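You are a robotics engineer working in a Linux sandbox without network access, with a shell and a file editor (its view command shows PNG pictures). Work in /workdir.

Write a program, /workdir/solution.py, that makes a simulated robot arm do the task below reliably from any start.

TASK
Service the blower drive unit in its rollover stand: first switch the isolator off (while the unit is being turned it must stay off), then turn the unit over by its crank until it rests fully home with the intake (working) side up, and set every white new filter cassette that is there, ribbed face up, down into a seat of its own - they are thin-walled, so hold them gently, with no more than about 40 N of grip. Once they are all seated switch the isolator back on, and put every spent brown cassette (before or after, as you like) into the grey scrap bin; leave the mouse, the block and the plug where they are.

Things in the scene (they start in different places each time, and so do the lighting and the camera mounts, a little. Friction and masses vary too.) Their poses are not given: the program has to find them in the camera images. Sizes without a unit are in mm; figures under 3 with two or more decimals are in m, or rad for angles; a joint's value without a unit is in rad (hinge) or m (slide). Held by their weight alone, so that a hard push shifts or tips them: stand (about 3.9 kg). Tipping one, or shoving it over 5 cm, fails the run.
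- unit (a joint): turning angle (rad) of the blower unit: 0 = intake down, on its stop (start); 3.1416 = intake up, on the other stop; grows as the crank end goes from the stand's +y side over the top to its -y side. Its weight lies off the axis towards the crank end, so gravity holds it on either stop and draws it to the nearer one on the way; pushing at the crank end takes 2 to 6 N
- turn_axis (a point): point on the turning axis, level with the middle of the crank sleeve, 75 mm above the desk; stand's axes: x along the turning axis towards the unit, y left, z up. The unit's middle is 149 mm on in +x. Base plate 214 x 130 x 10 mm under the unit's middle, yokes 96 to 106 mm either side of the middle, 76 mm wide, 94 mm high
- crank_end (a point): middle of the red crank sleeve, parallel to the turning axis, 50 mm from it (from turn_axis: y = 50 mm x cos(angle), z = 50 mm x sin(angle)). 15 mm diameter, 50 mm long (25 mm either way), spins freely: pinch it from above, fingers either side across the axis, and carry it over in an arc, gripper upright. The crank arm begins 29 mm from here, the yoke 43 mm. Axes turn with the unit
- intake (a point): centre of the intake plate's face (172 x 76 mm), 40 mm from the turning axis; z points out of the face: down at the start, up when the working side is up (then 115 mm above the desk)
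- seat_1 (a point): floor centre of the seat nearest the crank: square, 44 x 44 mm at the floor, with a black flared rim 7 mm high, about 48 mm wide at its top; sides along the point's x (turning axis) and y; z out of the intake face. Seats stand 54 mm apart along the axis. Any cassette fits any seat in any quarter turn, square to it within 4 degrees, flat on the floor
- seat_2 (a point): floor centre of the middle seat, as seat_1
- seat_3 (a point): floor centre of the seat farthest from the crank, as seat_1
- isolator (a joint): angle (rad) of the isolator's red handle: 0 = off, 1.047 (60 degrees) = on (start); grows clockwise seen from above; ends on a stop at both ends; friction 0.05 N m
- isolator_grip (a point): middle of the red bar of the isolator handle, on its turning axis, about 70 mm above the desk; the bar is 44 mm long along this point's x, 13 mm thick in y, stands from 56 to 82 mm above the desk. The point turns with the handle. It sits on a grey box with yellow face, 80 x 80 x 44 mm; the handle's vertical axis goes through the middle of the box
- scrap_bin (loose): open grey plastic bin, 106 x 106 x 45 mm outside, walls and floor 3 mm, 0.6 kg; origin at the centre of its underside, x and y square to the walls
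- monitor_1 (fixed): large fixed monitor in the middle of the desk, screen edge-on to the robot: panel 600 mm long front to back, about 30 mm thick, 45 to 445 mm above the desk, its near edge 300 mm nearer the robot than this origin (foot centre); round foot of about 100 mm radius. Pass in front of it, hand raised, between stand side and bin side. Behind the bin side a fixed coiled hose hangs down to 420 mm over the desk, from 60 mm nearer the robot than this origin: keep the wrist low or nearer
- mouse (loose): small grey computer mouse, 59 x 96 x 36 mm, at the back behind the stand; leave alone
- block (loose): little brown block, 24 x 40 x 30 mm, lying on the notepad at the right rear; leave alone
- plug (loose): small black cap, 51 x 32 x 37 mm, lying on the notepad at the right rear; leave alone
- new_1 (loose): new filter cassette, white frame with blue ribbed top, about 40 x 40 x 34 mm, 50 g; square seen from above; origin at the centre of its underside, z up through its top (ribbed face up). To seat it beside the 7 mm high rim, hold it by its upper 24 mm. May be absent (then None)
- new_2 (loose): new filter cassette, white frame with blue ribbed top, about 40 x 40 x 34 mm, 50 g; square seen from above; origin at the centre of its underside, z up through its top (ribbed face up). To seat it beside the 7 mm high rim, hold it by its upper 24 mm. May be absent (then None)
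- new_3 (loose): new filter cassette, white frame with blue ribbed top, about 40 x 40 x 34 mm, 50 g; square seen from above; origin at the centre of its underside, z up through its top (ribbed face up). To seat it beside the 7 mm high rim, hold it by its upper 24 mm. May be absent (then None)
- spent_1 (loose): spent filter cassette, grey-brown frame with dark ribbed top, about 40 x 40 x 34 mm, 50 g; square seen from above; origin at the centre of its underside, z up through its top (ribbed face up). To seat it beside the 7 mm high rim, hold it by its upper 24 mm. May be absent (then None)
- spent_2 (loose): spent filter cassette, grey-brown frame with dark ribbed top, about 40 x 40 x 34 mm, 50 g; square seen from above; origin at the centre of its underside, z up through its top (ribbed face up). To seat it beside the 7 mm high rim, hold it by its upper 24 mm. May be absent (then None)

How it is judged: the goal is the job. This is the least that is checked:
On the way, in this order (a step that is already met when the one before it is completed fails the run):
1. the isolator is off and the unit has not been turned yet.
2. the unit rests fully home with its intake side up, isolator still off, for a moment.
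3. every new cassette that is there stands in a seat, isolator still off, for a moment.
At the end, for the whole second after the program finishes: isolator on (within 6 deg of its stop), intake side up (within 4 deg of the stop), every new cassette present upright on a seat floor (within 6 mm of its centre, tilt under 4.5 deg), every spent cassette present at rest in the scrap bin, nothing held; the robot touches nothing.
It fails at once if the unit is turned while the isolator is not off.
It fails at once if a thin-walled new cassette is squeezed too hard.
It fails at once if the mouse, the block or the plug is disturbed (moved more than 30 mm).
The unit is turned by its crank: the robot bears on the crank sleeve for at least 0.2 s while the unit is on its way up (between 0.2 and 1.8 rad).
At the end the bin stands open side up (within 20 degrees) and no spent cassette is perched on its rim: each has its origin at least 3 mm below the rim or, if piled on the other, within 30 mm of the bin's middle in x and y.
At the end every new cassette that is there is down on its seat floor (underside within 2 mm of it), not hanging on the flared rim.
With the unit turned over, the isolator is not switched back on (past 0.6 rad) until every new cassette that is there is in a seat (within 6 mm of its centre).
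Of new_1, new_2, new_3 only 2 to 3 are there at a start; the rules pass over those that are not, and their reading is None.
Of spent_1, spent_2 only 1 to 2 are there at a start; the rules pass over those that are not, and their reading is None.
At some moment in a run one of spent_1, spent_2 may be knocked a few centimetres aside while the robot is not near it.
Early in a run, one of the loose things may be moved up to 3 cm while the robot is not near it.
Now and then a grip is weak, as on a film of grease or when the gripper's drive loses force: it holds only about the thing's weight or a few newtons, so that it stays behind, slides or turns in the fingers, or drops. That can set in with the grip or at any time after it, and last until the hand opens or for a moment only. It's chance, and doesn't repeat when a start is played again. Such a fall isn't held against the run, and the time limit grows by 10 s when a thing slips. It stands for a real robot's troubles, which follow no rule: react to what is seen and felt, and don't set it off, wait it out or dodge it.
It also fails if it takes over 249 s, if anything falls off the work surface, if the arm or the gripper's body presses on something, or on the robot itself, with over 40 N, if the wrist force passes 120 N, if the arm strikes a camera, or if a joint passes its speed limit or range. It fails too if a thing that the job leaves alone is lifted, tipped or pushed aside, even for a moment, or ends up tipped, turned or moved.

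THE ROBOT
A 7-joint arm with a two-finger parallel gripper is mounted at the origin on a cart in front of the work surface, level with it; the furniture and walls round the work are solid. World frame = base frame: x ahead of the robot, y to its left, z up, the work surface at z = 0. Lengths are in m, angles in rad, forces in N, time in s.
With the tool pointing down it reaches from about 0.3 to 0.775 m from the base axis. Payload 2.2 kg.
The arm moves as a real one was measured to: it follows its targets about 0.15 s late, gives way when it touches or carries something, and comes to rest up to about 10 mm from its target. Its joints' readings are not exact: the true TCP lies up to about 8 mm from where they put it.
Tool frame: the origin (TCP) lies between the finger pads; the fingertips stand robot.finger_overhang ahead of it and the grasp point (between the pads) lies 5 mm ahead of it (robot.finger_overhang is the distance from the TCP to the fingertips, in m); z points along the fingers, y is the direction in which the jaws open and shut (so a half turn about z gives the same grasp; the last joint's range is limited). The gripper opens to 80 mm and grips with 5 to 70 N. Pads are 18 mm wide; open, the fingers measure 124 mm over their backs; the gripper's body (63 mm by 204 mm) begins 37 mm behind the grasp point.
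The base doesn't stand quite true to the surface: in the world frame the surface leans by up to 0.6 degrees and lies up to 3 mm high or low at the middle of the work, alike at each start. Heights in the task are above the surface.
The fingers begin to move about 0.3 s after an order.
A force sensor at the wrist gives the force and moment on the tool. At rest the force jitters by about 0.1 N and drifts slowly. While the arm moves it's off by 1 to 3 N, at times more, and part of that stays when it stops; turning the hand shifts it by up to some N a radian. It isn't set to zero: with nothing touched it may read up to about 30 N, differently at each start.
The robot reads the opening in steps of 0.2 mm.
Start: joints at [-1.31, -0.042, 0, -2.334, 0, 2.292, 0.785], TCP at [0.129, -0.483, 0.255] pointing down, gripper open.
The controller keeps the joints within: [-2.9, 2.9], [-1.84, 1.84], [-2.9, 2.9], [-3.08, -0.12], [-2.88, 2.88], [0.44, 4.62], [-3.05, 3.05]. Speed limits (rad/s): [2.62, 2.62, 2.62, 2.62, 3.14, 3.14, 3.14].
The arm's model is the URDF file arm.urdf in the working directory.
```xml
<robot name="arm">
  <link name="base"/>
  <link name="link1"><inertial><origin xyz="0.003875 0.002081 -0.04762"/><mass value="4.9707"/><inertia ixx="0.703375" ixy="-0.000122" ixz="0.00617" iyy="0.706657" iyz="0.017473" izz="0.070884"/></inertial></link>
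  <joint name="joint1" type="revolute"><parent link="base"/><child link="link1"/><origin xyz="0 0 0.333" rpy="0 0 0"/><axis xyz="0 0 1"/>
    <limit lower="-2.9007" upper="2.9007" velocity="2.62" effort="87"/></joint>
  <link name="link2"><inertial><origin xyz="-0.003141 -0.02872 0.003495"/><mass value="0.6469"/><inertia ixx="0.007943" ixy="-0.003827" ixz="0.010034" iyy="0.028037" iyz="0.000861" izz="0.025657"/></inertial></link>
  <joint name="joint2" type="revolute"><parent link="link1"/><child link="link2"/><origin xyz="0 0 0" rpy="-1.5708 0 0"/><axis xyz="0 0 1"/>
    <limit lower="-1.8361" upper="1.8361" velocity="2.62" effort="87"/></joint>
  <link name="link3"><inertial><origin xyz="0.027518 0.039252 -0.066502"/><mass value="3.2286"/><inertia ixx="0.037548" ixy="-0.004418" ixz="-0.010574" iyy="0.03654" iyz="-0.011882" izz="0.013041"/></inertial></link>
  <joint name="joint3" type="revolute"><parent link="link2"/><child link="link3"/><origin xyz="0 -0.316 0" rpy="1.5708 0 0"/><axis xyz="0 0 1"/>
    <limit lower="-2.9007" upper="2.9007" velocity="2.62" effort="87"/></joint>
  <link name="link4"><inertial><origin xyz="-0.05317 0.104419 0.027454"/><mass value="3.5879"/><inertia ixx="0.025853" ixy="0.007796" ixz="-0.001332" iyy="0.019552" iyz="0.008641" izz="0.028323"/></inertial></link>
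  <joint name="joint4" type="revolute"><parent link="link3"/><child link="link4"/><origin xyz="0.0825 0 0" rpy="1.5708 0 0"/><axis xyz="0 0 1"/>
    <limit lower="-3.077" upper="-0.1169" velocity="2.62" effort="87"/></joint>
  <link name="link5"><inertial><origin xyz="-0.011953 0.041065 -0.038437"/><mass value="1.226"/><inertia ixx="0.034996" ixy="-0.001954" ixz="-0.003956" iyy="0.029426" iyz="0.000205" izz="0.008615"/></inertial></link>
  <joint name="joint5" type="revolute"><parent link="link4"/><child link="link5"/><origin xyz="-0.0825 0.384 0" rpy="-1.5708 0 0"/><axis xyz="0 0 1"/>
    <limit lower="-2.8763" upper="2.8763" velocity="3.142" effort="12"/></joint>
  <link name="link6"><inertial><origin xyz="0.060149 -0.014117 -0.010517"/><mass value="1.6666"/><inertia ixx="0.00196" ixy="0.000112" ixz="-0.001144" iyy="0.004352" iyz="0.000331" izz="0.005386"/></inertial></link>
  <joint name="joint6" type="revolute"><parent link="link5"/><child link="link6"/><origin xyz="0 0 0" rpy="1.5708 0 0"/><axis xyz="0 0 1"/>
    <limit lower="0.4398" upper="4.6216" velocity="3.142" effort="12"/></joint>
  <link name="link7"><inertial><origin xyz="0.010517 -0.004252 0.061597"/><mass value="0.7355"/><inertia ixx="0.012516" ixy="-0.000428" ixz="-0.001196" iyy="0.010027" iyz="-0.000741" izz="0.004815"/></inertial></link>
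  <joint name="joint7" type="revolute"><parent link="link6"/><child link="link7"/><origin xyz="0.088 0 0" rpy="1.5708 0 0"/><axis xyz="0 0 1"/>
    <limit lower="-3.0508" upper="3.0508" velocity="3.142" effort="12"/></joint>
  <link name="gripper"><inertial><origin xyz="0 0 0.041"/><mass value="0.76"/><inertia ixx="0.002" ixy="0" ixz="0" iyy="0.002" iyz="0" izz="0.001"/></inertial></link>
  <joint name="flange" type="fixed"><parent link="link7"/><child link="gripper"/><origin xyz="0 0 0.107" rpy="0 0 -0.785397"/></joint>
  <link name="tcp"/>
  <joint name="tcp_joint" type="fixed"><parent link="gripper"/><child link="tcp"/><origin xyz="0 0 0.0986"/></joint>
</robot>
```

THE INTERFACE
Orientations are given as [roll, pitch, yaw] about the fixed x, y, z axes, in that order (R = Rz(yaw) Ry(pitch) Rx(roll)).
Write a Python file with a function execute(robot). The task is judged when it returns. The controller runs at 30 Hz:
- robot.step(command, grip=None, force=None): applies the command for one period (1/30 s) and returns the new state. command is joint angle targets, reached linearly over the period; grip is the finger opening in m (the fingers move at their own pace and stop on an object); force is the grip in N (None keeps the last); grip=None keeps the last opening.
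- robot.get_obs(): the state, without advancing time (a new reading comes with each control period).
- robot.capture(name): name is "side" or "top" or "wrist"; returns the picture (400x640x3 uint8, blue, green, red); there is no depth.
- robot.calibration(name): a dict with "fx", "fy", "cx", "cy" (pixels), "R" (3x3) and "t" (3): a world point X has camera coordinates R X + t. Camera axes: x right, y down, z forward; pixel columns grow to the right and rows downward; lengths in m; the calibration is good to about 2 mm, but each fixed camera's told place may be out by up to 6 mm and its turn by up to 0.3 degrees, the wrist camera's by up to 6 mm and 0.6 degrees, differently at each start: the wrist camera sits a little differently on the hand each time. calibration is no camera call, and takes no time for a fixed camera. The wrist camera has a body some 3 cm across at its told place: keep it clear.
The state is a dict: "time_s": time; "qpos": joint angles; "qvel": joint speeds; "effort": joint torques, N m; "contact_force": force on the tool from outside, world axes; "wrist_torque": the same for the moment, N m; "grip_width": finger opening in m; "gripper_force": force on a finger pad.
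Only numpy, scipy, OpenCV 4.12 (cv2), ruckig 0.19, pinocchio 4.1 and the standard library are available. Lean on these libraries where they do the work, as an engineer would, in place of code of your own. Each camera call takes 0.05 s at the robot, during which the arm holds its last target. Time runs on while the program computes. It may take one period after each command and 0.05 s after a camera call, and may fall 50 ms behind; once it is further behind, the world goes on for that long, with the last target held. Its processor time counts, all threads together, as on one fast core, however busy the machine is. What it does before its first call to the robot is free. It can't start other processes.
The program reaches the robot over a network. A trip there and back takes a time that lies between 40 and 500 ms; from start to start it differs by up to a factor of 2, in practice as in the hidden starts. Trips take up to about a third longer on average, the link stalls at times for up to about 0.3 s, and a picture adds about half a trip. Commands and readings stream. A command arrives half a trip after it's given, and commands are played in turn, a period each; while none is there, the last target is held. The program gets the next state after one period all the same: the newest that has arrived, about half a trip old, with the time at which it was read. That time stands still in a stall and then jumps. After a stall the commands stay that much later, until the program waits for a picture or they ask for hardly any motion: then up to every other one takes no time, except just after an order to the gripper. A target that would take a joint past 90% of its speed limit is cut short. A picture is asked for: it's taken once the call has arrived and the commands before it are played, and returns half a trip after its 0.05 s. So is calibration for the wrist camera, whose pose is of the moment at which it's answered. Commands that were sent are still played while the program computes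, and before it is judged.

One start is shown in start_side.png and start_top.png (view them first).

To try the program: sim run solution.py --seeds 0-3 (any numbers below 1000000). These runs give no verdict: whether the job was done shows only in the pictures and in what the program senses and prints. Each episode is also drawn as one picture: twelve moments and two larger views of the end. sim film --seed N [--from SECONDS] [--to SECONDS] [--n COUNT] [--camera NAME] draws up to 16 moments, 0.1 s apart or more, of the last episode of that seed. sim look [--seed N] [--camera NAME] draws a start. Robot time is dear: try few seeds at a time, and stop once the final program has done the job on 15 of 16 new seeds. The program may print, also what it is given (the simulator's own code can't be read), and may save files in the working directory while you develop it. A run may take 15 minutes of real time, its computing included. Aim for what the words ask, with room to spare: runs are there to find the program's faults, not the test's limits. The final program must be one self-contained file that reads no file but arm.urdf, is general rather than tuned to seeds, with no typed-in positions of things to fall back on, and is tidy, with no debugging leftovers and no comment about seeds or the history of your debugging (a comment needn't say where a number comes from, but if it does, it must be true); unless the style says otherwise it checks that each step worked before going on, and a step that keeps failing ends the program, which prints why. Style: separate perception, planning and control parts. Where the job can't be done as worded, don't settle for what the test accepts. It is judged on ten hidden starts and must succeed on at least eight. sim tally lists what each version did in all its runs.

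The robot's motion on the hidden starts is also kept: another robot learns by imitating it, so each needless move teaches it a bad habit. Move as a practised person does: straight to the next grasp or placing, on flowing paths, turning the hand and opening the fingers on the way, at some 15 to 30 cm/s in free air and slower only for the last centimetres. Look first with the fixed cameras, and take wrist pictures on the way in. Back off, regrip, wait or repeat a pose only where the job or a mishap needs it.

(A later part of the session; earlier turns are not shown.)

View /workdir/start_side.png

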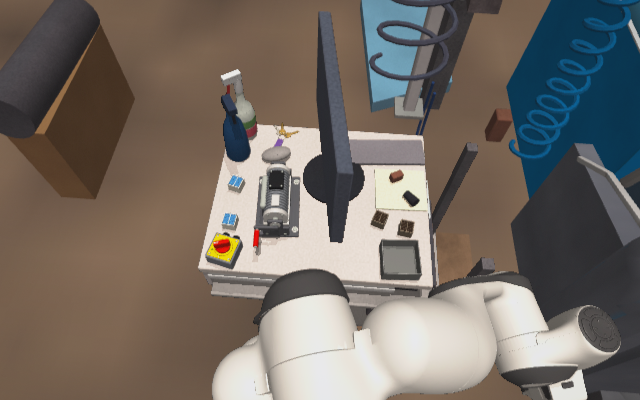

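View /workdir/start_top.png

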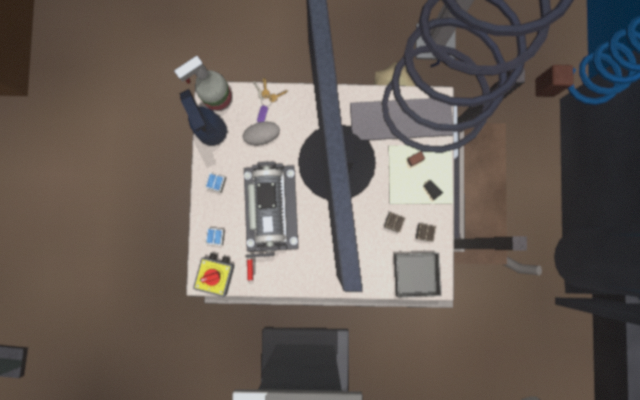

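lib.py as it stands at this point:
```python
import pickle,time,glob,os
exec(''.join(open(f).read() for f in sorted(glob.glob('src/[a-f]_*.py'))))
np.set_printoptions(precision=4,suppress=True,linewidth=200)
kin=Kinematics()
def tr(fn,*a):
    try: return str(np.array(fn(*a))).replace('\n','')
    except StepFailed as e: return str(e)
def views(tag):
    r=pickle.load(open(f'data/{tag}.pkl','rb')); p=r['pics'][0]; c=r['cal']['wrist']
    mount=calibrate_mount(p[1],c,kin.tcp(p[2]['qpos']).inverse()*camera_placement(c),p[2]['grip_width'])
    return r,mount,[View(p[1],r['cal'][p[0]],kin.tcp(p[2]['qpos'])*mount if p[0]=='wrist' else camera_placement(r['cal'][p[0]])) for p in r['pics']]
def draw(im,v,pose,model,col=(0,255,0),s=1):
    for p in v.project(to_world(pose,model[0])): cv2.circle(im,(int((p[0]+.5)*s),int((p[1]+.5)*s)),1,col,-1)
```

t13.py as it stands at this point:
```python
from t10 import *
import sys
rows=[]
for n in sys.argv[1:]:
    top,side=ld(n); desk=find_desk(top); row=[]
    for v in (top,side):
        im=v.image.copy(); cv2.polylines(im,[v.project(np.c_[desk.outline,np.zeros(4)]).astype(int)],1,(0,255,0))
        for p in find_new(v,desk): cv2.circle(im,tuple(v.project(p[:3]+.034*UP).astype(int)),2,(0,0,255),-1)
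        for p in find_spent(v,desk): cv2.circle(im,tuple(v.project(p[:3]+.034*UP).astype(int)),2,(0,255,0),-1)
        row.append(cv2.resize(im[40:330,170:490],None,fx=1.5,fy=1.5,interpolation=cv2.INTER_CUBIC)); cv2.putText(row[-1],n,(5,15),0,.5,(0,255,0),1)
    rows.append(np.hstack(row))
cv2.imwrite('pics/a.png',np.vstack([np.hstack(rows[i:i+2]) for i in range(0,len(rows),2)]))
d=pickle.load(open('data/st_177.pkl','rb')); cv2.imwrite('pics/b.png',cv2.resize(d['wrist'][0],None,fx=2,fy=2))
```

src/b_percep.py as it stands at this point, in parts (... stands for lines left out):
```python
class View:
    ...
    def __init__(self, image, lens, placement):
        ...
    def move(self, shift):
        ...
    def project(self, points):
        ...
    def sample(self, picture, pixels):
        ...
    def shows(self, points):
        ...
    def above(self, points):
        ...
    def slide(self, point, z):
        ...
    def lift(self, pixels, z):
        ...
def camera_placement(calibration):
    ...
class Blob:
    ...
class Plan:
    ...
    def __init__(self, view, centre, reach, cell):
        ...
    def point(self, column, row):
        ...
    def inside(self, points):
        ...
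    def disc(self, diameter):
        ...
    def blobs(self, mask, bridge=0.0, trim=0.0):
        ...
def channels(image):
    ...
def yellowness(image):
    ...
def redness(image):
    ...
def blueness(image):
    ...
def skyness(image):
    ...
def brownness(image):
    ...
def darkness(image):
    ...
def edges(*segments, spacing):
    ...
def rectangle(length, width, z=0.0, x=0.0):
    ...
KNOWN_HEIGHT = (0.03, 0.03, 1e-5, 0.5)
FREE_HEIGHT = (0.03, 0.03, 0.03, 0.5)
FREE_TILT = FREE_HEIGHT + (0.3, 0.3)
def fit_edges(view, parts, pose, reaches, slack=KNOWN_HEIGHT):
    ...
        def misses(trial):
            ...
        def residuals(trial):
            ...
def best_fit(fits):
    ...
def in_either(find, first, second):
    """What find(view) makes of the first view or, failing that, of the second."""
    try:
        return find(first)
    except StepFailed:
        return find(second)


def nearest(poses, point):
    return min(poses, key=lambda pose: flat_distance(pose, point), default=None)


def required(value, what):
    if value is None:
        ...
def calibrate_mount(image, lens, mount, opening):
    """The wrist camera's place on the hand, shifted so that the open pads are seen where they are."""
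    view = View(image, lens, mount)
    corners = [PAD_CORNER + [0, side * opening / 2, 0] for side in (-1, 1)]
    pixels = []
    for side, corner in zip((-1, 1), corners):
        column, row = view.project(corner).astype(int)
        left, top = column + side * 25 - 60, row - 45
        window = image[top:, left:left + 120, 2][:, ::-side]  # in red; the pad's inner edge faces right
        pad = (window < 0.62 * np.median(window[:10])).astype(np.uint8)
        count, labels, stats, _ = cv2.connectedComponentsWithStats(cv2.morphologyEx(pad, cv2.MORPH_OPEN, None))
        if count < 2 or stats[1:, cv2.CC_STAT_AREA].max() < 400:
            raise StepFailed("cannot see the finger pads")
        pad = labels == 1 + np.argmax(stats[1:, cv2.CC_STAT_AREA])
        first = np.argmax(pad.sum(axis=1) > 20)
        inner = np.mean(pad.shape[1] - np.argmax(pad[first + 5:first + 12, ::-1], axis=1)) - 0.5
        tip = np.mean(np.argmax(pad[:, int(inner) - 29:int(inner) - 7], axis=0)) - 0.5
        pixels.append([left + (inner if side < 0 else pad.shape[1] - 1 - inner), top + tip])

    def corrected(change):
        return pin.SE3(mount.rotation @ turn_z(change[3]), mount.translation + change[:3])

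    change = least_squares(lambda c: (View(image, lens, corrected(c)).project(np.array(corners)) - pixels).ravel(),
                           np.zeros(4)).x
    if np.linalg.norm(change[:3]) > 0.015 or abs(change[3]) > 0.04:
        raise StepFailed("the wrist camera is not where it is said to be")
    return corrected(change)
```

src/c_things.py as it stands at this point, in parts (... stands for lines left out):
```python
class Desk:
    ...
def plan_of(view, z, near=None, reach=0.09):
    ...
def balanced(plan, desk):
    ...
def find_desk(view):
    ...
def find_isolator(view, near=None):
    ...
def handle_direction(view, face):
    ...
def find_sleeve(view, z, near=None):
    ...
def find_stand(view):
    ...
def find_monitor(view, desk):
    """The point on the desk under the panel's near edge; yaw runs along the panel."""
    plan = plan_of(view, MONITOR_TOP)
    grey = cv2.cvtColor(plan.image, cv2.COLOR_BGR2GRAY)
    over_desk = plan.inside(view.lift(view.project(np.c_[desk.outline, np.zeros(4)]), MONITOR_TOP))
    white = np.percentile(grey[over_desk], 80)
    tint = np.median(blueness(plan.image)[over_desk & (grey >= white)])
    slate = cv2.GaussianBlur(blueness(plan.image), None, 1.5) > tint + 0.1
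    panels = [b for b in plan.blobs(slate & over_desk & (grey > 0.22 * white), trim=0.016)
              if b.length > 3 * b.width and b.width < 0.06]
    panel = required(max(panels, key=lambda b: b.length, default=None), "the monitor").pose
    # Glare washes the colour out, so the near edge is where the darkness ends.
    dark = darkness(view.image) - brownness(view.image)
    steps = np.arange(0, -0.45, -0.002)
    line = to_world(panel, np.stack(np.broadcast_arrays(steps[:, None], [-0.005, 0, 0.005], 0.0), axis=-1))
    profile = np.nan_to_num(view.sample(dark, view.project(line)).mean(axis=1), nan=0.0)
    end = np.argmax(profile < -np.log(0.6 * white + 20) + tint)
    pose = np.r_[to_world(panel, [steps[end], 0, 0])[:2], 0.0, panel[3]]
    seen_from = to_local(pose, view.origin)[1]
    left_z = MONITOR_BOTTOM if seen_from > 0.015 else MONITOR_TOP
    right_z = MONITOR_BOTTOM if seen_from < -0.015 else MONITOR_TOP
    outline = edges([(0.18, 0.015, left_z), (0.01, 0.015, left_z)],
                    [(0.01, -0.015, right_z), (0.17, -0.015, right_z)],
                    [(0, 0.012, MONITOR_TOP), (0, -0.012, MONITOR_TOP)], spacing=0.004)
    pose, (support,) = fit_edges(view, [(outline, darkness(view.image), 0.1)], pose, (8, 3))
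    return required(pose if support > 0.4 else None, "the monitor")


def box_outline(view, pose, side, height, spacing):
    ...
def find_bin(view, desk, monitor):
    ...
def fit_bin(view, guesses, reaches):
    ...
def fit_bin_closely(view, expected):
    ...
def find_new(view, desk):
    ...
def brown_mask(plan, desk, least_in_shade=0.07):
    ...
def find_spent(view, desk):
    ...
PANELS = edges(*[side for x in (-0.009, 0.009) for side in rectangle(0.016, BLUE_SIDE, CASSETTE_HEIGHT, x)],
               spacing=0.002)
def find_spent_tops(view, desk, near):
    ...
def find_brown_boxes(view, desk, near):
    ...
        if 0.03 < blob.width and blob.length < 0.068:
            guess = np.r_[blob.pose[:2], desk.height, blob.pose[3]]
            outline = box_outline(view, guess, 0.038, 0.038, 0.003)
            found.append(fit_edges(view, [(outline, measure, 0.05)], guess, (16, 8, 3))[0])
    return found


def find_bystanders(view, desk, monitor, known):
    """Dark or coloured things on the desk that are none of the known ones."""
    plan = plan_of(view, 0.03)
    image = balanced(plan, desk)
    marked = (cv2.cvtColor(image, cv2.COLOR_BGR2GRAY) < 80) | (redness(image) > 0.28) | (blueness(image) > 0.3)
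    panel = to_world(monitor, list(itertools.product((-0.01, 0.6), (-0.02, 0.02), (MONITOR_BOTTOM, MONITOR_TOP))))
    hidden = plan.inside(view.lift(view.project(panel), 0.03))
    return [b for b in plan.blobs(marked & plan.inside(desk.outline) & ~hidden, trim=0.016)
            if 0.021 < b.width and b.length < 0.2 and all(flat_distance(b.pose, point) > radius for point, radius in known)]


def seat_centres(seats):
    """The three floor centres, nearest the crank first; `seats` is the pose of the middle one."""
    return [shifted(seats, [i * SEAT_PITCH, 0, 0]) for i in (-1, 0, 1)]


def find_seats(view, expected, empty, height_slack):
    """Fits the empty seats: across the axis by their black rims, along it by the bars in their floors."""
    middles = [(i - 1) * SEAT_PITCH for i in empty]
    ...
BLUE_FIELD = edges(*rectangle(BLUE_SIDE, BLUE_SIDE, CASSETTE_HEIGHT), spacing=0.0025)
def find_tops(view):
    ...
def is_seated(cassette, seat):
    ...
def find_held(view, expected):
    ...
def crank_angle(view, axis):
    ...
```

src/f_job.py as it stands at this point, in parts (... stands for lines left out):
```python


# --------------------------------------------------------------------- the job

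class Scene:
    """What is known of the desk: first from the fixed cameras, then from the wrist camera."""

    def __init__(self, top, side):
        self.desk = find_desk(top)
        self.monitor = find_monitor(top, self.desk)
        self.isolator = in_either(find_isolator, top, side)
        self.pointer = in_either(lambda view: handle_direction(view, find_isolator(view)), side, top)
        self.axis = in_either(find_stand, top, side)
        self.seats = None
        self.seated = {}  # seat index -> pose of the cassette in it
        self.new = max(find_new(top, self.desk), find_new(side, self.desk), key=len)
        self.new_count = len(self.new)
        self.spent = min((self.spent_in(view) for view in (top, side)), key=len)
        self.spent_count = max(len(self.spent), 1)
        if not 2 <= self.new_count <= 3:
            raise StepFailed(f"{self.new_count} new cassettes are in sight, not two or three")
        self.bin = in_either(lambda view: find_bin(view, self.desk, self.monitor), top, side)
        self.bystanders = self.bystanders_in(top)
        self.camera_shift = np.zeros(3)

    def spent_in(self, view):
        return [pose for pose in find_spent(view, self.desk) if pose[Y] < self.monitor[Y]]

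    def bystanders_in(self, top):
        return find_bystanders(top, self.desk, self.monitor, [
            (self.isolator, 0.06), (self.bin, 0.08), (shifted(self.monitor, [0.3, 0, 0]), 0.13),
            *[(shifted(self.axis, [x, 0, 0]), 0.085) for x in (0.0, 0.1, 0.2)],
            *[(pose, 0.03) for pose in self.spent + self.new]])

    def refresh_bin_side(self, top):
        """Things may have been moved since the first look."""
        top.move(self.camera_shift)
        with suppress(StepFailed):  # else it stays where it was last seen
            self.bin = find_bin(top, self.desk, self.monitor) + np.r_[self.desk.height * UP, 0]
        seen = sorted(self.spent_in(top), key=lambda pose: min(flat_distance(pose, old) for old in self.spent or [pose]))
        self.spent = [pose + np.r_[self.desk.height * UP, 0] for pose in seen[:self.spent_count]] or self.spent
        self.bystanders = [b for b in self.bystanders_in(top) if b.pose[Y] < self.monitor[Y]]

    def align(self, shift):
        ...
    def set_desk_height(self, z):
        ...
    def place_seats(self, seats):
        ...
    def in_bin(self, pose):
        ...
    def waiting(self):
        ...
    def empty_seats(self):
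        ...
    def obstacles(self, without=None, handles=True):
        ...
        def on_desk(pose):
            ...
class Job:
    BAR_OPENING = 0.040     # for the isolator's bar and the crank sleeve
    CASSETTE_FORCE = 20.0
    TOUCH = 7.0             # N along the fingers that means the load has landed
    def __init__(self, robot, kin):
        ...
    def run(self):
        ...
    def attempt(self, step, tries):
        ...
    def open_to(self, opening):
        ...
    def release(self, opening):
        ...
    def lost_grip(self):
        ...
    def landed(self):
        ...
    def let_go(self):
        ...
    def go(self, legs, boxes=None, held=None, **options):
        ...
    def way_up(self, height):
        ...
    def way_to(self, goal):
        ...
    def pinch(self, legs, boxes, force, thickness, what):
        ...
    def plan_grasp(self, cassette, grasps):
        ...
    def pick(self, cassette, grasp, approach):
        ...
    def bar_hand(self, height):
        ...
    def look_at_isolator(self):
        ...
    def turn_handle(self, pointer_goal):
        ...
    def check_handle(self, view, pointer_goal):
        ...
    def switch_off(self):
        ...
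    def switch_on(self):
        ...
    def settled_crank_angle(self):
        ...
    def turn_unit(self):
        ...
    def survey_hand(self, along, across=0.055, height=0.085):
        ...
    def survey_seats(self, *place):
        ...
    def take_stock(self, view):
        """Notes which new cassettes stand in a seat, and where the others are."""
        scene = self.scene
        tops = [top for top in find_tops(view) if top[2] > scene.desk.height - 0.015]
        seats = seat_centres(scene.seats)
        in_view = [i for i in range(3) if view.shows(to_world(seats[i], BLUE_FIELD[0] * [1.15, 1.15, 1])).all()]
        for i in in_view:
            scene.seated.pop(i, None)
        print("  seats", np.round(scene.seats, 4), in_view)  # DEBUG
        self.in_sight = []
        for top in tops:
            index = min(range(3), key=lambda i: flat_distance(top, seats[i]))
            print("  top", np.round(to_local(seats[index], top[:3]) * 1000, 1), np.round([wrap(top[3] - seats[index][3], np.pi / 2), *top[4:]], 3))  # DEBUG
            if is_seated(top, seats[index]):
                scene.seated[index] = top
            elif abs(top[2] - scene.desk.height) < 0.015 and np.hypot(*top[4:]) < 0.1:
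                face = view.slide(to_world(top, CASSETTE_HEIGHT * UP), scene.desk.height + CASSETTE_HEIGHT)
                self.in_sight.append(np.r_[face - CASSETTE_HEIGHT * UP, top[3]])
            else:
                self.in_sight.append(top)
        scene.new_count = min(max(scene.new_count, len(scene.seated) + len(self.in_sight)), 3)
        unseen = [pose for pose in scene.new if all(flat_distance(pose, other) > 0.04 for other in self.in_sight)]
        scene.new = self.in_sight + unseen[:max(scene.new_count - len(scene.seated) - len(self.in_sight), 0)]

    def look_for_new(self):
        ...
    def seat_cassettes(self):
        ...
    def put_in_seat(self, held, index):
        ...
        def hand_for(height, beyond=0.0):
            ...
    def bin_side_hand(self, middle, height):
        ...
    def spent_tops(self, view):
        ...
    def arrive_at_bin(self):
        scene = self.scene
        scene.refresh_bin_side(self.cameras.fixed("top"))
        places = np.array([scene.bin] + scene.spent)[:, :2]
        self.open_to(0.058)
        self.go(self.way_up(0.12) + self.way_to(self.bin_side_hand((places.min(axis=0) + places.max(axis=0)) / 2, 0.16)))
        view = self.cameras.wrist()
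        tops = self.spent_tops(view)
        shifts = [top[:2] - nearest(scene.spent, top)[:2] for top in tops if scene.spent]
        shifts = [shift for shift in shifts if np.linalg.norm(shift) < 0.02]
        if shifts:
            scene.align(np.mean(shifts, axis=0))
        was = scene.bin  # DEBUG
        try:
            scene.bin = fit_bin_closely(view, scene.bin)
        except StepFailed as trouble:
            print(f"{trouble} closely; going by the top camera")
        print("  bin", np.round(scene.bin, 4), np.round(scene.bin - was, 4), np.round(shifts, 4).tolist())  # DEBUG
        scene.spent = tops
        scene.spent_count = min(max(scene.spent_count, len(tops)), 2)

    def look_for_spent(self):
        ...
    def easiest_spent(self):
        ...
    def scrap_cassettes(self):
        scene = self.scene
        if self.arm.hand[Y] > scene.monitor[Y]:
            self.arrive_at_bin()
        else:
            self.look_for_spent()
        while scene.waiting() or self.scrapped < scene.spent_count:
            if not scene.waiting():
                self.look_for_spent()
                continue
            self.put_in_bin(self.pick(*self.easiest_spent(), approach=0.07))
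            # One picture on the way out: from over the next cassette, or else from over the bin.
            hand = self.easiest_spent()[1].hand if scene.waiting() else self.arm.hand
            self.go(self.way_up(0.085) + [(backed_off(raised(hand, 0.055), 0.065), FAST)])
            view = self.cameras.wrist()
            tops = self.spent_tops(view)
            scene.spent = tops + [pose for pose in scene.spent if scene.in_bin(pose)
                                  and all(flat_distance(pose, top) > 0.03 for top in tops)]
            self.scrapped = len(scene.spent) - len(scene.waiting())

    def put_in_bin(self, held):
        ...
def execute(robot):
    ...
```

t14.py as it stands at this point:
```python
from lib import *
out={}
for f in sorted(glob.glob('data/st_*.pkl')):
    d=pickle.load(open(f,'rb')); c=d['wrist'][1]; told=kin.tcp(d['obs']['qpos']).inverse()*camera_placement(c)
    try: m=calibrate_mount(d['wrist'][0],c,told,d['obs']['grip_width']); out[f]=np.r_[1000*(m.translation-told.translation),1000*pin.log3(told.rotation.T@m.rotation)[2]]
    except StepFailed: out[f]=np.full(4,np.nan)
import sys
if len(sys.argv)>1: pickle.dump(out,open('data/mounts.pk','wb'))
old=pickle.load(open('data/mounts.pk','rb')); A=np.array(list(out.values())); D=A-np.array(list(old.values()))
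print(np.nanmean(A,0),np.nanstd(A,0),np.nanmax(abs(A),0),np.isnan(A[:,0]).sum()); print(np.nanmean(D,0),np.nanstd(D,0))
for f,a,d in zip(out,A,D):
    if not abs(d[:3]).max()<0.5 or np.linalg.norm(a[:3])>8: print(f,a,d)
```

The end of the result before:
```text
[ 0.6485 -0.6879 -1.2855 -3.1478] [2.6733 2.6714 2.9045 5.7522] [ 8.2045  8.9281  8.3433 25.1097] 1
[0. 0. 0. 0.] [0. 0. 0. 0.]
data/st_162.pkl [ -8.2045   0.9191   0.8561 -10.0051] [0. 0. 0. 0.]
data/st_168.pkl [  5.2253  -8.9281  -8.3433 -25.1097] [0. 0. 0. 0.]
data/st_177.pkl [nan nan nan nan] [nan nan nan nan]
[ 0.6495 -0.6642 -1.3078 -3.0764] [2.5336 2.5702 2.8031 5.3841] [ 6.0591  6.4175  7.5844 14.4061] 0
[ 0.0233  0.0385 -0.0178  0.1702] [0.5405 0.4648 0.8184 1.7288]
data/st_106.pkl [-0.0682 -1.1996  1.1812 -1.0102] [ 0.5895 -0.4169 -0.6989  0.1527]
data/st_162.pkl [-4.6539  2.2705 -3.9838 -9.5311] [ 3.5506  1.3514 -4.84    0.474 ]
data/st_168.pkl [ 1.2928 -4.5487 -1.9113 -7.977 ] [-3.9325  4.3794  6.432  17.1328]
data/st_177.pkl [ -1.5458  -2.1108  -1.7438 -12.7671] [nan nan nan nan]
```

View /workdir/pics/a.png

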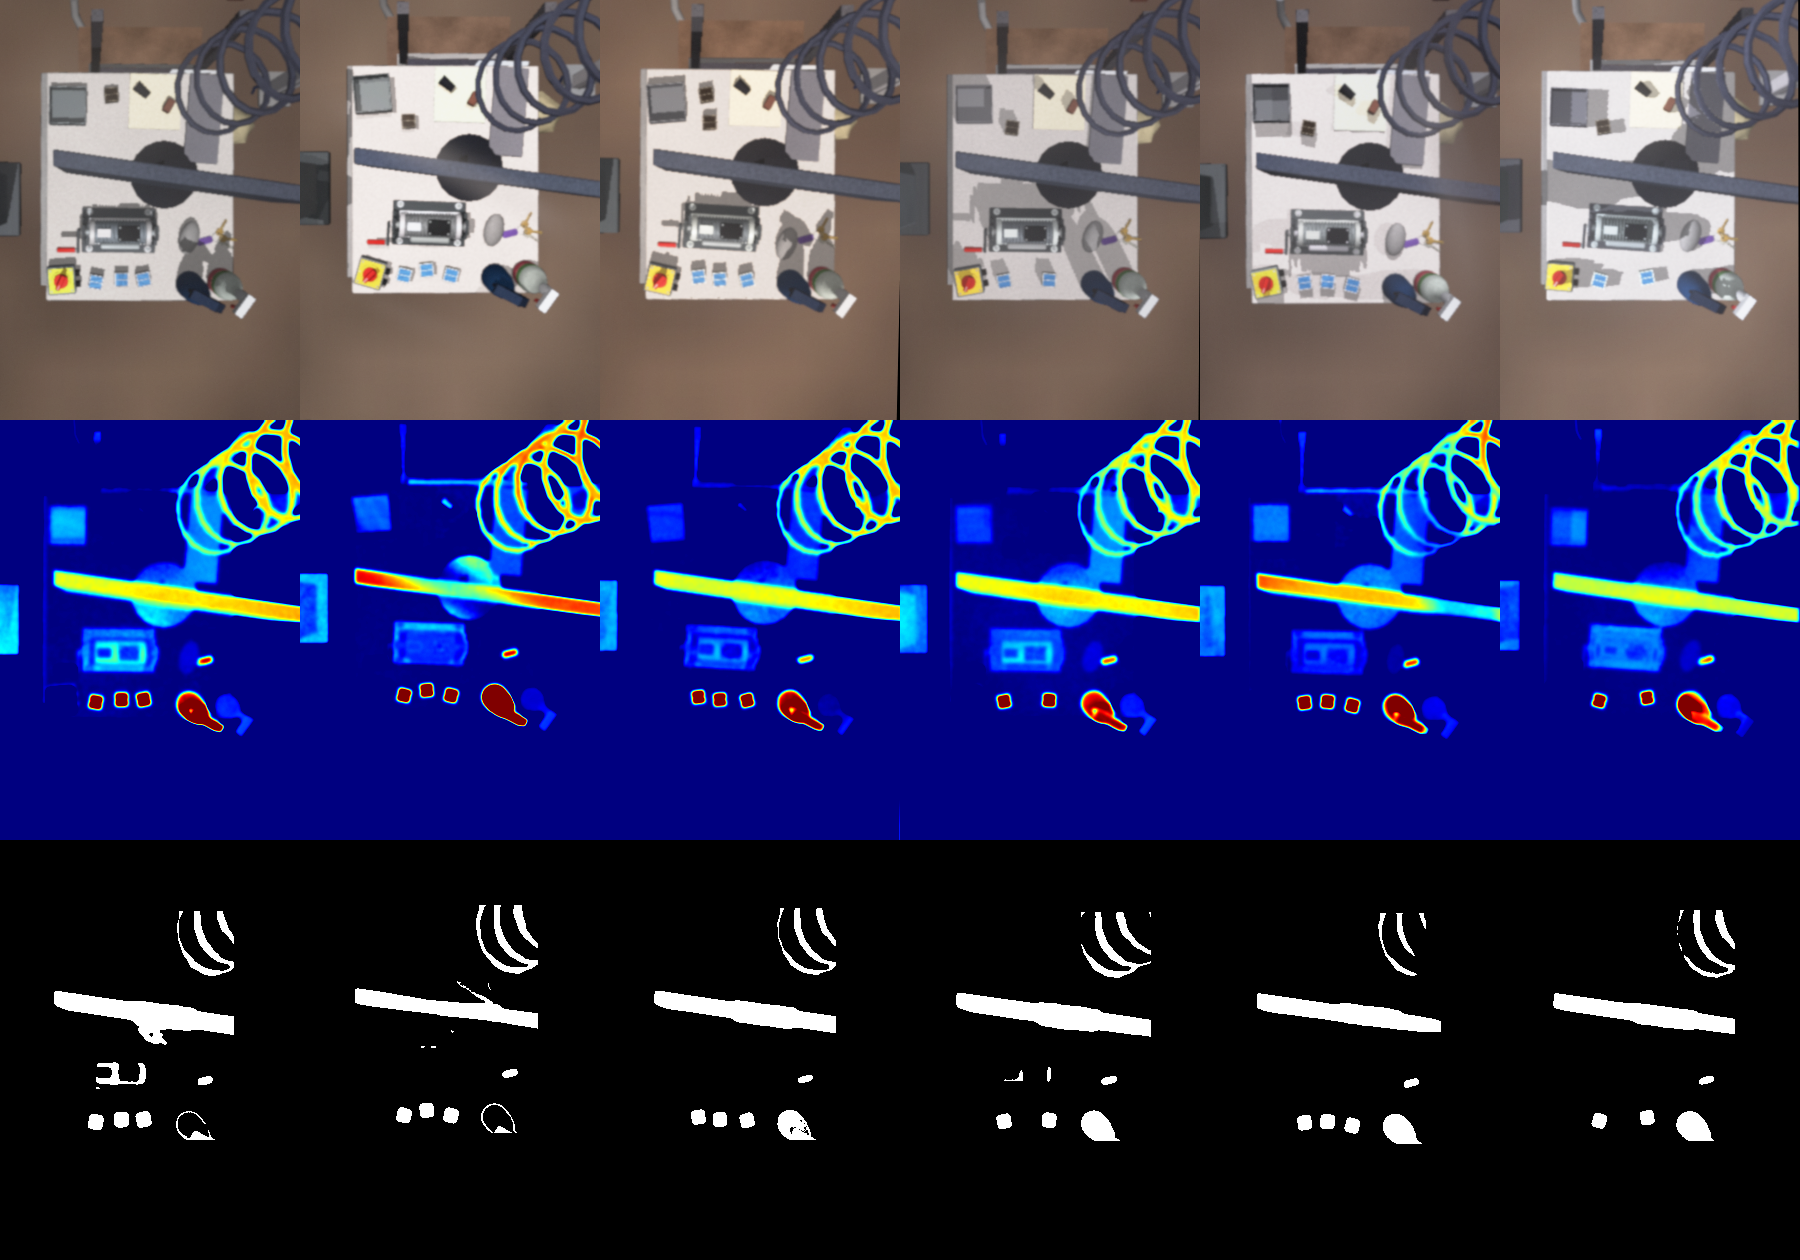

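```bash
cd /workdir && python t14.py save >/dev/null; python - <<'E'
def sub(f,a,b):
    s=open(f).read(); assert s.count(a)==1,(f,a,s.count(a)); open(f,'w').write(s.replace(a,b))
sub('src/b_percep.py','window < 0.62 *','window < 0.68 *')
f='src/c_things.py'
sub(f,'''    slate = cv2.GaussianBlur(blueness(plan.image), None, 1.5) > tint + 0.1
    panels = [b for b in plan.blobs(slate & over_desk & (grey > 0.22 * white), trim=0.016)
              if b.length > 3 * b.width and b.width < 0.06]
''','''    slate = (cv2.GaussianBlur(blueness(plan.image), None, 1.5) - tint) * (over_desk & (grey > 0.22 * white))
    panels = [b for least in (0.07, 0.1, 0.13, 0.16) for b in plan.blobs(slate > least, trim=0.016)
              if b.length > 3 * b.width and b.width < 0.05]
''')
sub(f,'key=lambda b: b.length, default=None), "the monitor")','key=lambda b: b.length / b.width, default=None), "the monitor")')
sub('src/b_percep.py','''def nearest(poses''','''def confirmed(poses, others, tolerance):
    """Those of the poses that have one of the others near them."""
    return [pose for pose in poses if any(flat_distance(pose, other) < tolerance for other in others)]


def nearest(poses''')
f='src/f_job.py'
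sub(f,'''        self.new = max(find_new(top, self.desk), find_new(side, self.desk), key=len)
        self.new_count = len(self.new)
        self.spent = min((self.spent_in(view) for view in (top, side)), key=len)
        self.spent_count = max(len(self.spent), 1)
        if not 2 <= self.new_count <= 3:
            raise StepFailed(f"{self.new_count} new cassettes are in sight, not two or three")
''','''        self.new = confirmed(find_new(top, self.desk), find_new(side, self.desk), 0.04)[:3]
        self.new_count = max(len(self.new), 2)
        self.spent = confirmed(self.spent_in(top), self.spent_in(side), 0.04)[:2]
        self.spent_count = max(len(self.spent), 1)
''')
sub(f,'''        seen = sorted(self.spent_in(top), key=lambda pose: min(flat_distance(pose, old) for old in self.spent or [pose]))
''','''        before = self.spent or [self.bin]
        seen = sorted(confirmed(self.spent_in(top), before, 0.17), key=lambda p: flat_distance(p, nearest(before, p)))
''')
E
python t14.py
cat > t9.py <<'E'
from lib import *
import io,contextlib,sys
rows=[]
for f in sorted(glob.glob('data/st_*.pkl')):
    if len(sys.argv)>1 and int(f[8:11])<int(sys.argv[1]): continue
    d=pickle.load(open(f,'rb')); t=time.time()
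    top,side=[View(*d[n],camera_placement(d[n][1])) for n in('top','side')]
    try:
        with contextlib.redirect_stdout(io.StringIO()): sc=Scene(top,side)
    except Exception as e: print(f,'FAIL',repr(e)); continue
    t=time.time()-t
    c=[len(find_new(top,sc.desk)),len(find_new(side,sc.desk)),len(sc.spent_in(top)),len(sc.spent_in(side))]
    if len(sc.new)!=min(c[:2]) or len(sc.spent)!=min(c[2:]) or len(sc.new)<2 or not sc.spent: print(f,'count',c,len(sc.new),len(sc.spent))
    tall=[b for b in sc.bystanders if b.width>0.062]
    if len(tall)!=1 or tall[0].pose[1]<0.15: print(f,'tall',[(b.pose[:2].round(2),round(b.length,3),round(b.width,3)) for b in tall])
    odd=[b for b in sc.bystanders if b.pose[0]<0.7 and flat_distance(b.pose,[0.66,-0.33])>0.05]
    if odd: print(f,'odd',[(b.pose[:2].round(2),round(b.length,3),round(b.width,3)) for b in odd])
    if not any(flat_distance(b.pose,[0.66,-0.33])<0.05 for b in sc.bystanders): print(f,'no plug')
    rows.append(np.r_[sc.monitor[[0,1,3]],sc.axis[[0,1,3]],sc.bin[[0,1,3]],wrap(sc.pointer+ISOLATOR_TRAVEL-sc.isolator[3],np.pi/2),sc.pointer,t])
A=np.array(rows); print(len(A)); print(A.min(0)); print(A.max(0))
E
python t9.py
```

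```text
[ 0.6665 -0.6758 -1.3282 -3.0735] [2.5384 2.5656 2.801  5.3841] [ 6.0591  6.4175  7.5844 14.4061] 0
[ 0.0171 -0.0116 -0.0205  0.0029] [0.0552 0.0368 0.0657 0.0208]
data/st_104.pkl odd [(array([ 0.52, -0.4 ]), 0.036, 0.03)]
data/st_106.pkl odd [(array([ 0.54, -0.4 ]), 0.079, 0.023)]
data/st_116.pkl no plug
data/st_120.pkl count [3, 3, 2, 2] 3 1
data/st_122.pkl no plug
data/st_138.pkl no plug
data/st_148.pkl odd [(array([ 0.52, -0.4 ]), 0.028, 0.024)]
data/st_158.pkl odd [(array([ 0.52, -0.41]), 0.028, 0.026)]
data/st_165.pkl no plug
data/st_173.pkl no plug
data/st_177.pkl tall []
data/st_178.pkl tall [(array([0.82, 0.24]), 0.144, 0.097), (array([ 0.86, -0.37]), 0.132, 0.108)]
data/st_178.pkl odd [(array([ 0.51, -0.4 ]), 0.04, 0.038)]
data/st_179.pkl odd [(array([ 0.53, -0.41]), 0.03, 0.026)]
data/st_183.pkl no plug
data/st_199.pkl no plug
99
[ 0.4252 -0.1125  0.128   0.4363  0.0548 -0.0455  0.4232 -0.3102 -0.1076 -0.1398  1.7628  0.1165]
[ 0.4462 -0.0939  0.144   0.4655  0.091   0.0828  0.4619 -0.2663  0.0944  0.0696  2.426   0.2352]
```

```bash
cd /workdir && sed -i 's/COLOR_BGR2GRAY) < 80) | (redness/COLOR_BGR2GRAY) < 98) | (redness/' src/c_things.py && python t9.py; python t13.py 120 177 178 104
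```

View /workdir/pics/a.png

```text
data/st_104.pkl tall [(array([0.82, 0.24]), 0.144, 0.097), (array([ 0.85, -0.34]), 0.148, 0.146)]
data/st_104.pkl odd [(array([ 0.5, -0.4]), 0.074, 0.036)]
data/st_106.pkl odd [(array([ 0.6, -0.4]), 0.19, 0.026), (array([ 0.48, -0.4 ]), 0.034, 0.024)]
data/st_112.pkl odd [(array([0.37, 0.27]), 0.054, 0.022)]
data/st_116.pkl no plug
data/st_117.pkl odd [(array([0.37, 0.26]), 0.052, 0.022)]
data/st_119.pkl odd [(array([0.37, 0.27]), 0.054, 0.022)]
data/st_120.pkl count [3, 3, 2, 2] 3 1
data/st_120.pkl odd [(array([ 0.58, -0.32]), 0.044, 0.034)]
data/st_145.pkl odd [(array([0.37, 0.26]), 0.052, 0.022)]
data/st_146.pkl tall []
data/st_148.pkl tall [(array([0.83, 0.23]), 0.148, 0.093), (array([ 0.85, -0.35]), 0.147, 0.147)]
data/st_148.pkl odd [(array([ 0.53, -0.4 ]), 0.132, 0.027)]
data/st_158.pkl tall [(array([0.82, 0.23]), 0.138, 0.102), (array([ 0.85, -0.35]), 0.15, 0.142)]
data/st_158.pkl odd [(array([ 0.52, -0.4 ]), 0.036, 0.032), (array([ 0.48, -0.41]), 0.031, 0.022)]
data/st_159.pkl odd [(array([0.37, 0.26]), 0.056, 0.022)]
data/st_171.pkl odd [(array([ 0.66, -0.39]), 0.152, 0.022), (array([ 0.4 , -0.39]), 0.056, 0.022)]
data/st_173.pkl no plug
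data/st_178.pkl tall [(array([0.82, 0.24]), 0.154, 0.098), (array([ 0.85, -0.35]), 0.144, 0.138)]
data/st_178.pkl odd [(array([0.37, 0.26]), 0.054, 0.022), (array([ 0.44, -0.4 ]), 0.176, 0.042)]
data/st_179.pkl tall [(array([0.83, 0.23]), 0.135, 0.095), (array([ 0.86, -0.35]), 0.146, 0.144)]
data/st_179.pkl odd [(array([ 0.54, -0.4 ]), 0.052, 0.033), (array([ 0.46, -0.4 ]), 0.086, 0.032)]
data/st_188.pkl odd [(array([0.37, 0.26]), 0.052, 0.022)]
data/st_199.pkl tall [(array([0.83, 0.24]), 0.139, 0.099), (array([ 0.92, -0.32]), 0.136, 0.106)]
99
[ 0.4252 -0.1125  0.128   0.4363  0.0548 -0.0455  0.4232 -0.3102 -0.1076 -0.1398  1.7628  0.1288]
[ 0.4462 -0.0939  0.144   0.4655  0.091   0.0828  0.4619 -0.2663  0.0944  0.0696  2.426   0.2412]
```

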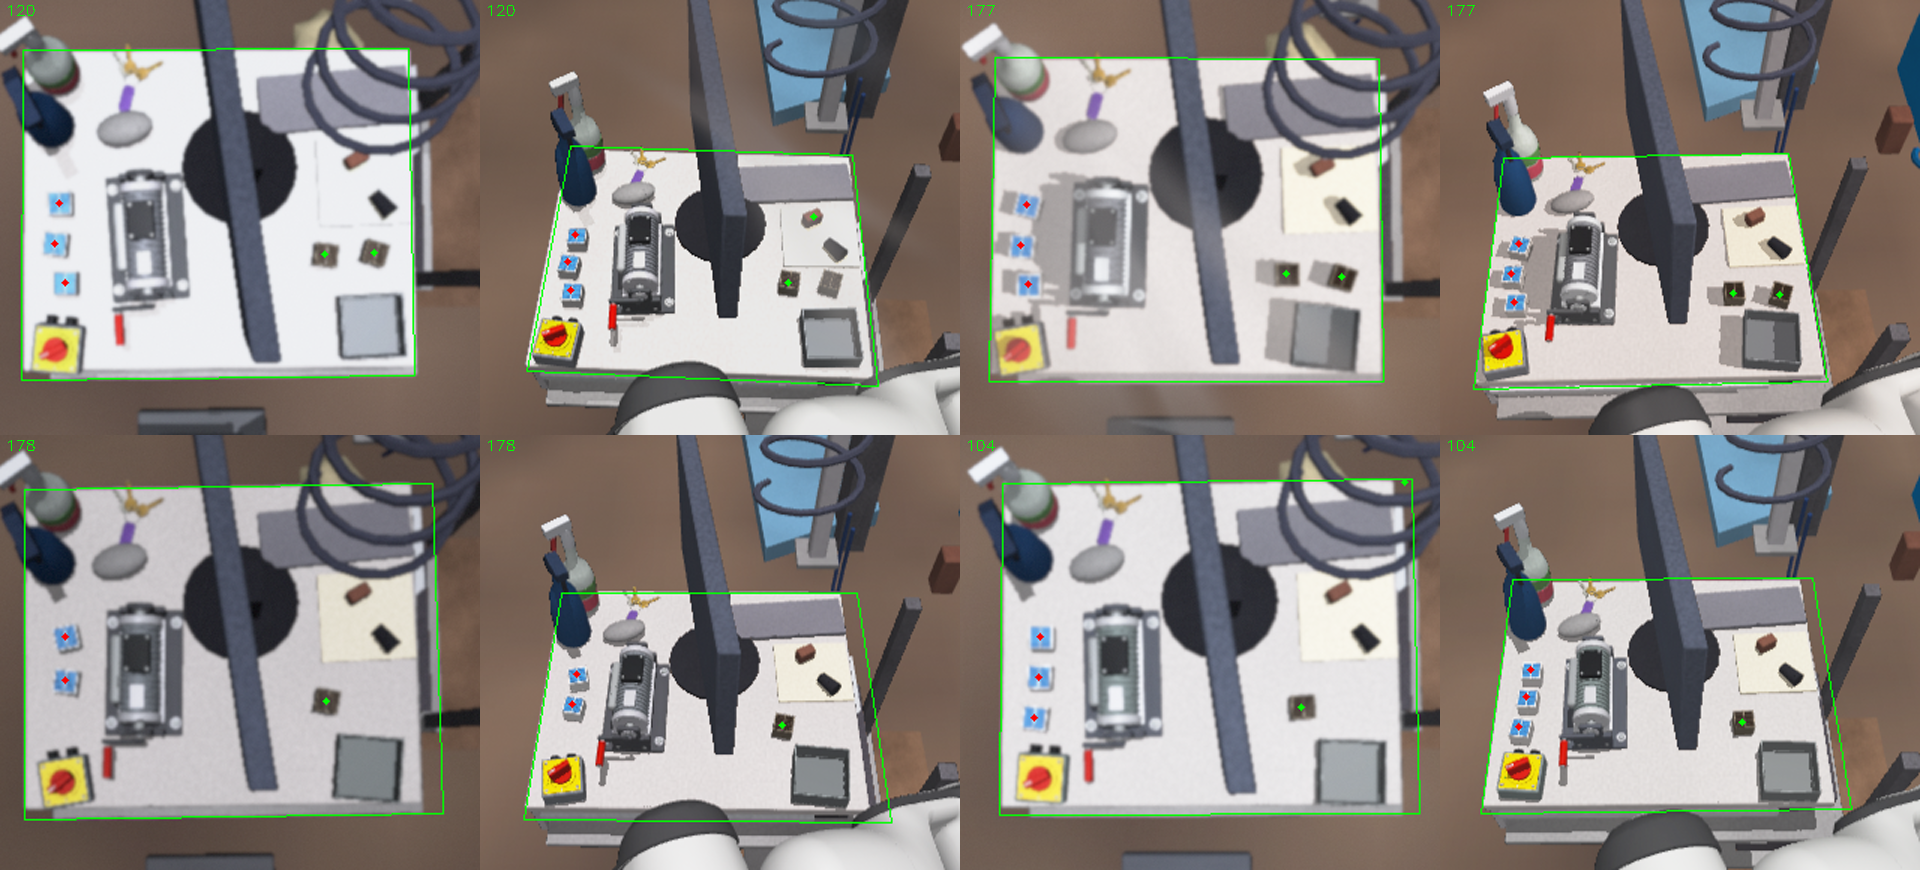

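```bash
cd /workdir && python - <<'E'
def sub(f,a,b):
    s=open(f).read(); assert s.count(a)==1,(f,a,s.count(a)); open(f,'w').write(s.replace(a,b))
def between(f,a,b,new):
    s=open(f).read(); i=s.index(a); j=s.index(b,i); open(f,'w').write(s[:i]+new+s[j:])
f='src/c_things.py'
between(f,'def find_bystanders(','def seat_centres','''def find_bystanders(view, desk, monitor, known):
    """Dark or coloured things on the desk that are none of the known ones; a thing may be listed twice."""
    plan = plan_of(view, 0.03)
    image = balanced(plan, desk)
    grey, coloured = cv2.cvtColor(image, cv2.COLOR_BGR2GRAY), (redness(image) > 0.28) | (blueness(image) > 0.3)
    panel = to_world(monitor, list(itertools.product((-0.01, 0.6), (-0.02, 0.02), (MONITOR_BOTTOM, MONITOR_TOP))))
    open_desk = plan.inside(desk.outline) & ~plan.inside(view.lift(view.project(panel), 0.03))
    return [b for level in (80, 98) for b in plan.blobs(((grey < level) | coloured) & open_desk, trim=0.016)
            if 0.021 < b.width and b.length < 0.2
            and cv2.pointPolygonTest(np.float32(desk.outline), tuple(b.pose[:2]), True) > 0.025
            and all(flat_distance(b.pose, point) > radius for point, radius in known)]


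''')
sub('src/b_percep.py','''def nearest(poses''','''def merged(poses, others, tolerance):
    """The poses, and those of the others that are not near any of them."""
    return poses + [other for other in others if not confirmed([other], poses, tolerance)]


def nearest(poses''')
f='src/f_job.py'
between(f,'        self.spent = confirmed(','        self.bystanders = self','''        self.bin = in_either(lambda view: find_bin(view, self.desk, self.monitor), top, side)
        # Glare can hide a brown cassette from one camera: the wrist camera has the last word on those.
        from_top, from_side = (self.spent_in(view, 0.2) for view in (top, side))
        self.spent = merged(from_top, from_side, 0.04)
        self.spent_count = np.clip(len(confirmed(from_top, from_side, 0.04)), 1, 2)
''')
between(f,'    def spent_in(','    def bystanders_in','''    def spent_in(self, view, reach):
        return confirmed(find_spent(view, self.desk), [self.bin], reach)

''')
between(f,'        before = self.spent or','        self.bystanders = [b','''        seen = [pose + np.r_[self.desk.height * UP, 0] for pose in self.spent_in(top, 0.25)]
        self.spent = seen if len(seen) >= len(self.spent) else merged(seen, self.spent, 0.05)
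''')
sub(f,'''        unseen = [pose for pose in scene.new if all(flat_distance(pose, other) > 0.04 for other in self.in_sight)]
        scene.new = self.in_sight + unseen[:max(scene.new_count - len(scene.seated) - len(self.in_sight), 0)]
''','''        scene.new = merged(self.in_sight, scene.new, 0.04)[:scene.new_count - len(scene.seated)]
''')
sub(f,'''            tops = self.spent_tops(view)
            scene.spent = tops + [pose for pose in scene.spent if scene.in_bin(pose)
                                  and all(flat_distance(pose, top) > 0.03 for top in tops)]
''','''            scene.spent = merged(self.spent_tops(view), [pose for pose in scene.spent if scene.in_bin(pose)], 0.03)
''')
s=open('t9.py').read().replace('sc.spent_in(top)','sc.spent_in(top,.25)').replace('sc.spent_in(side)','sc.spent_in(side,.2)').replace("len(sc.spent)!=min(c[2:])","len({len(sc.spent),sc.spent_count,*c[2:]})>1").replace("if len(tall)!=1 or tall[0].pose[1]<0.15:","if not any(b.pose[1]>.15 for b in tall) or any(b.pose[1]<.15 for b in tall):")
open('t9.py','w').write(s)
E
python t9.py; grep -n "def __init__(self, top" -A45 src/f_job.py
```

```text
data/st_104.pkl tall [(array([0.81, 0.24]), 0.133, 0.096), (array([0.82, 0.24]), 0.144, 0.097), (array([ 0.85, -0.34]), 0.148, 0.146)]
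data/st_116.pkl no plug
data/st_120.pkl count [3, 3, 2, 1] 3 2
data/st_148.pkl tall [(array([0.83, 0.23]), 0.14, 0.091), (array([0.83, 0.23]), 0.148, 0.093), (array([ 0.85, -0.35]), 0.147, 0.147)]
data/st_158.pkl tall [(array([0.81, 0.23]), 0.122, 0.096), (array([0.82, 0.23]), 0.138, 0.102), (array([ 0.85, -0.35]), 0.15, 0.142)]
data/st_173.pkl no plug
data/st_178.pkl tall [(array([0.82, 0.24]), 0.144, 0.097), (array([ 0.86, -0.37]), 0.132, 0.108), (array([0.82, 0.24]), 0.154, 0.098), (array([ 0.85, -0.35]), 0.144, 0.138)]
data/st_179.pkl tall [(array([0.81, 0.23]), 0.108, 0.088), (array([0.83, 0.23]), 0.135, 0.095), (array([ 0.86, -0.35]), 0.146, 0.144)]
data/st_199.pkl tall [(array([0.81, 0.24]), 0.118, 0.074), (array([0.83, 0.24]), 0.139, 0.099), (array([ 0.92, -0.32]), 0.136, 0.106)]
99
[ 0.4252 -0.1125  0.128   0.4363  0.0548 -0.0455  0.4232 -0.3102 -0.1076 -0.1398  1.7628  0.1283]
[ 0.4462 -0.0939  0.144   0.4655  0.091   0.0828  0.4619 -0.2663  0.0944  0.0696  2.426   0.2524]
8:    def __init__(self, top, side):
9-        self.desk = find_desk(top)
10-        self.monitor = find_monitor(top, self.desk)
11-        self.isolator = in_either(find_isolator, top, side)
12-        self.pointer = in_either(lambda view: handle_direction(view, find_isolator(view)), side, top)
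13-        self.axis = in_either(find_stand, top, side)
14-        self.seats = None
15-        self.seated = {}  # seat index -> pose of the cassette in it
16-        self.new = confirmed(find_new(top, self.desk), find_new(side, self.desk), 0.04)[:3]
17-        self.new_count = max(len(self.new), 2)
18-        self.bin = in_either(lambda view: find_bin(view, self.desk, self.monitor), top, side)
19-        # Glare can hide a brown cassette from one camera: the wrist camera has the last word on those.
20-        from_top, from_side = (self.spent_in(view, 0.2) for view in (top, side))
21-        self.spent = merged(from_top, from_side, 0.04)
22-        self.spent_count = np.clip(len(confirmed(from_top, from_side, 0.04)), 1, 2)
23-        self.bystanders = self.bystanders_in(top)
24-        self.camera_shift = np.zeros(3)
25-
26-    def spent_in(self, view, reach):
27-        return confirmed(find_spent(view, self.desk), [self.bin], reach)
28-
29-    def bystanders_in(self, top):
30-        return find_bystanders(top, self.desk, self.monitor, [
31-            (self.isolator, 0.06), (self.bin, 0.08), (shifted(self.monitor, [0.3, 0, 0]), 0.13),
32-            *[(shifted(self.axis, [x, 0, 0]), 0.085) for x in (0.0, 0.1, 0.2)],
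33-            *[(pose, 0.03) for pose in self.spent + self.new]])
34-
35-    def refresh_bin_side(self, top):
36-        """Things may have been moved since the first look."""
37-        top.move(self.camera_shift)
38-        with suppress(StepFailed):  # else it stays where it was last seen
39-            self.bin = find_bin(top, self.desk, self.monitor) + np.r_[self.desk.height * UP, 0]
40-        seen = [pose + np.r_[self.desk.height * UP, 0] for pose in self.spent_in(top, 0.25)]
41-        self.spent = seen if len(seen) >= len(self.spent) else merged(seen, self.spent, 0.05)
42-        self.bystanders = [b for b in self.bystanders_in(top) if b.pose[Y] < self.monitor[Y]]
43-
44-    def align(self, shift):
45-        """Moves what the top camera saw to where the arm finds it."""
46-        self.camera_shift[:2] += shift
47-        self.desk.outline += shift
48-        for pose in [self.monitor, self.axis, self.bin, *self.new, *self.spent, *[b.pose for b in self.bystanders]]:
49-            pose[:2] += shift
50-
51-    def set_desk_height(self, z):
52-        self.desk.height = z
53-        self.axis[2] = z + AXIS_HEIGHT
```

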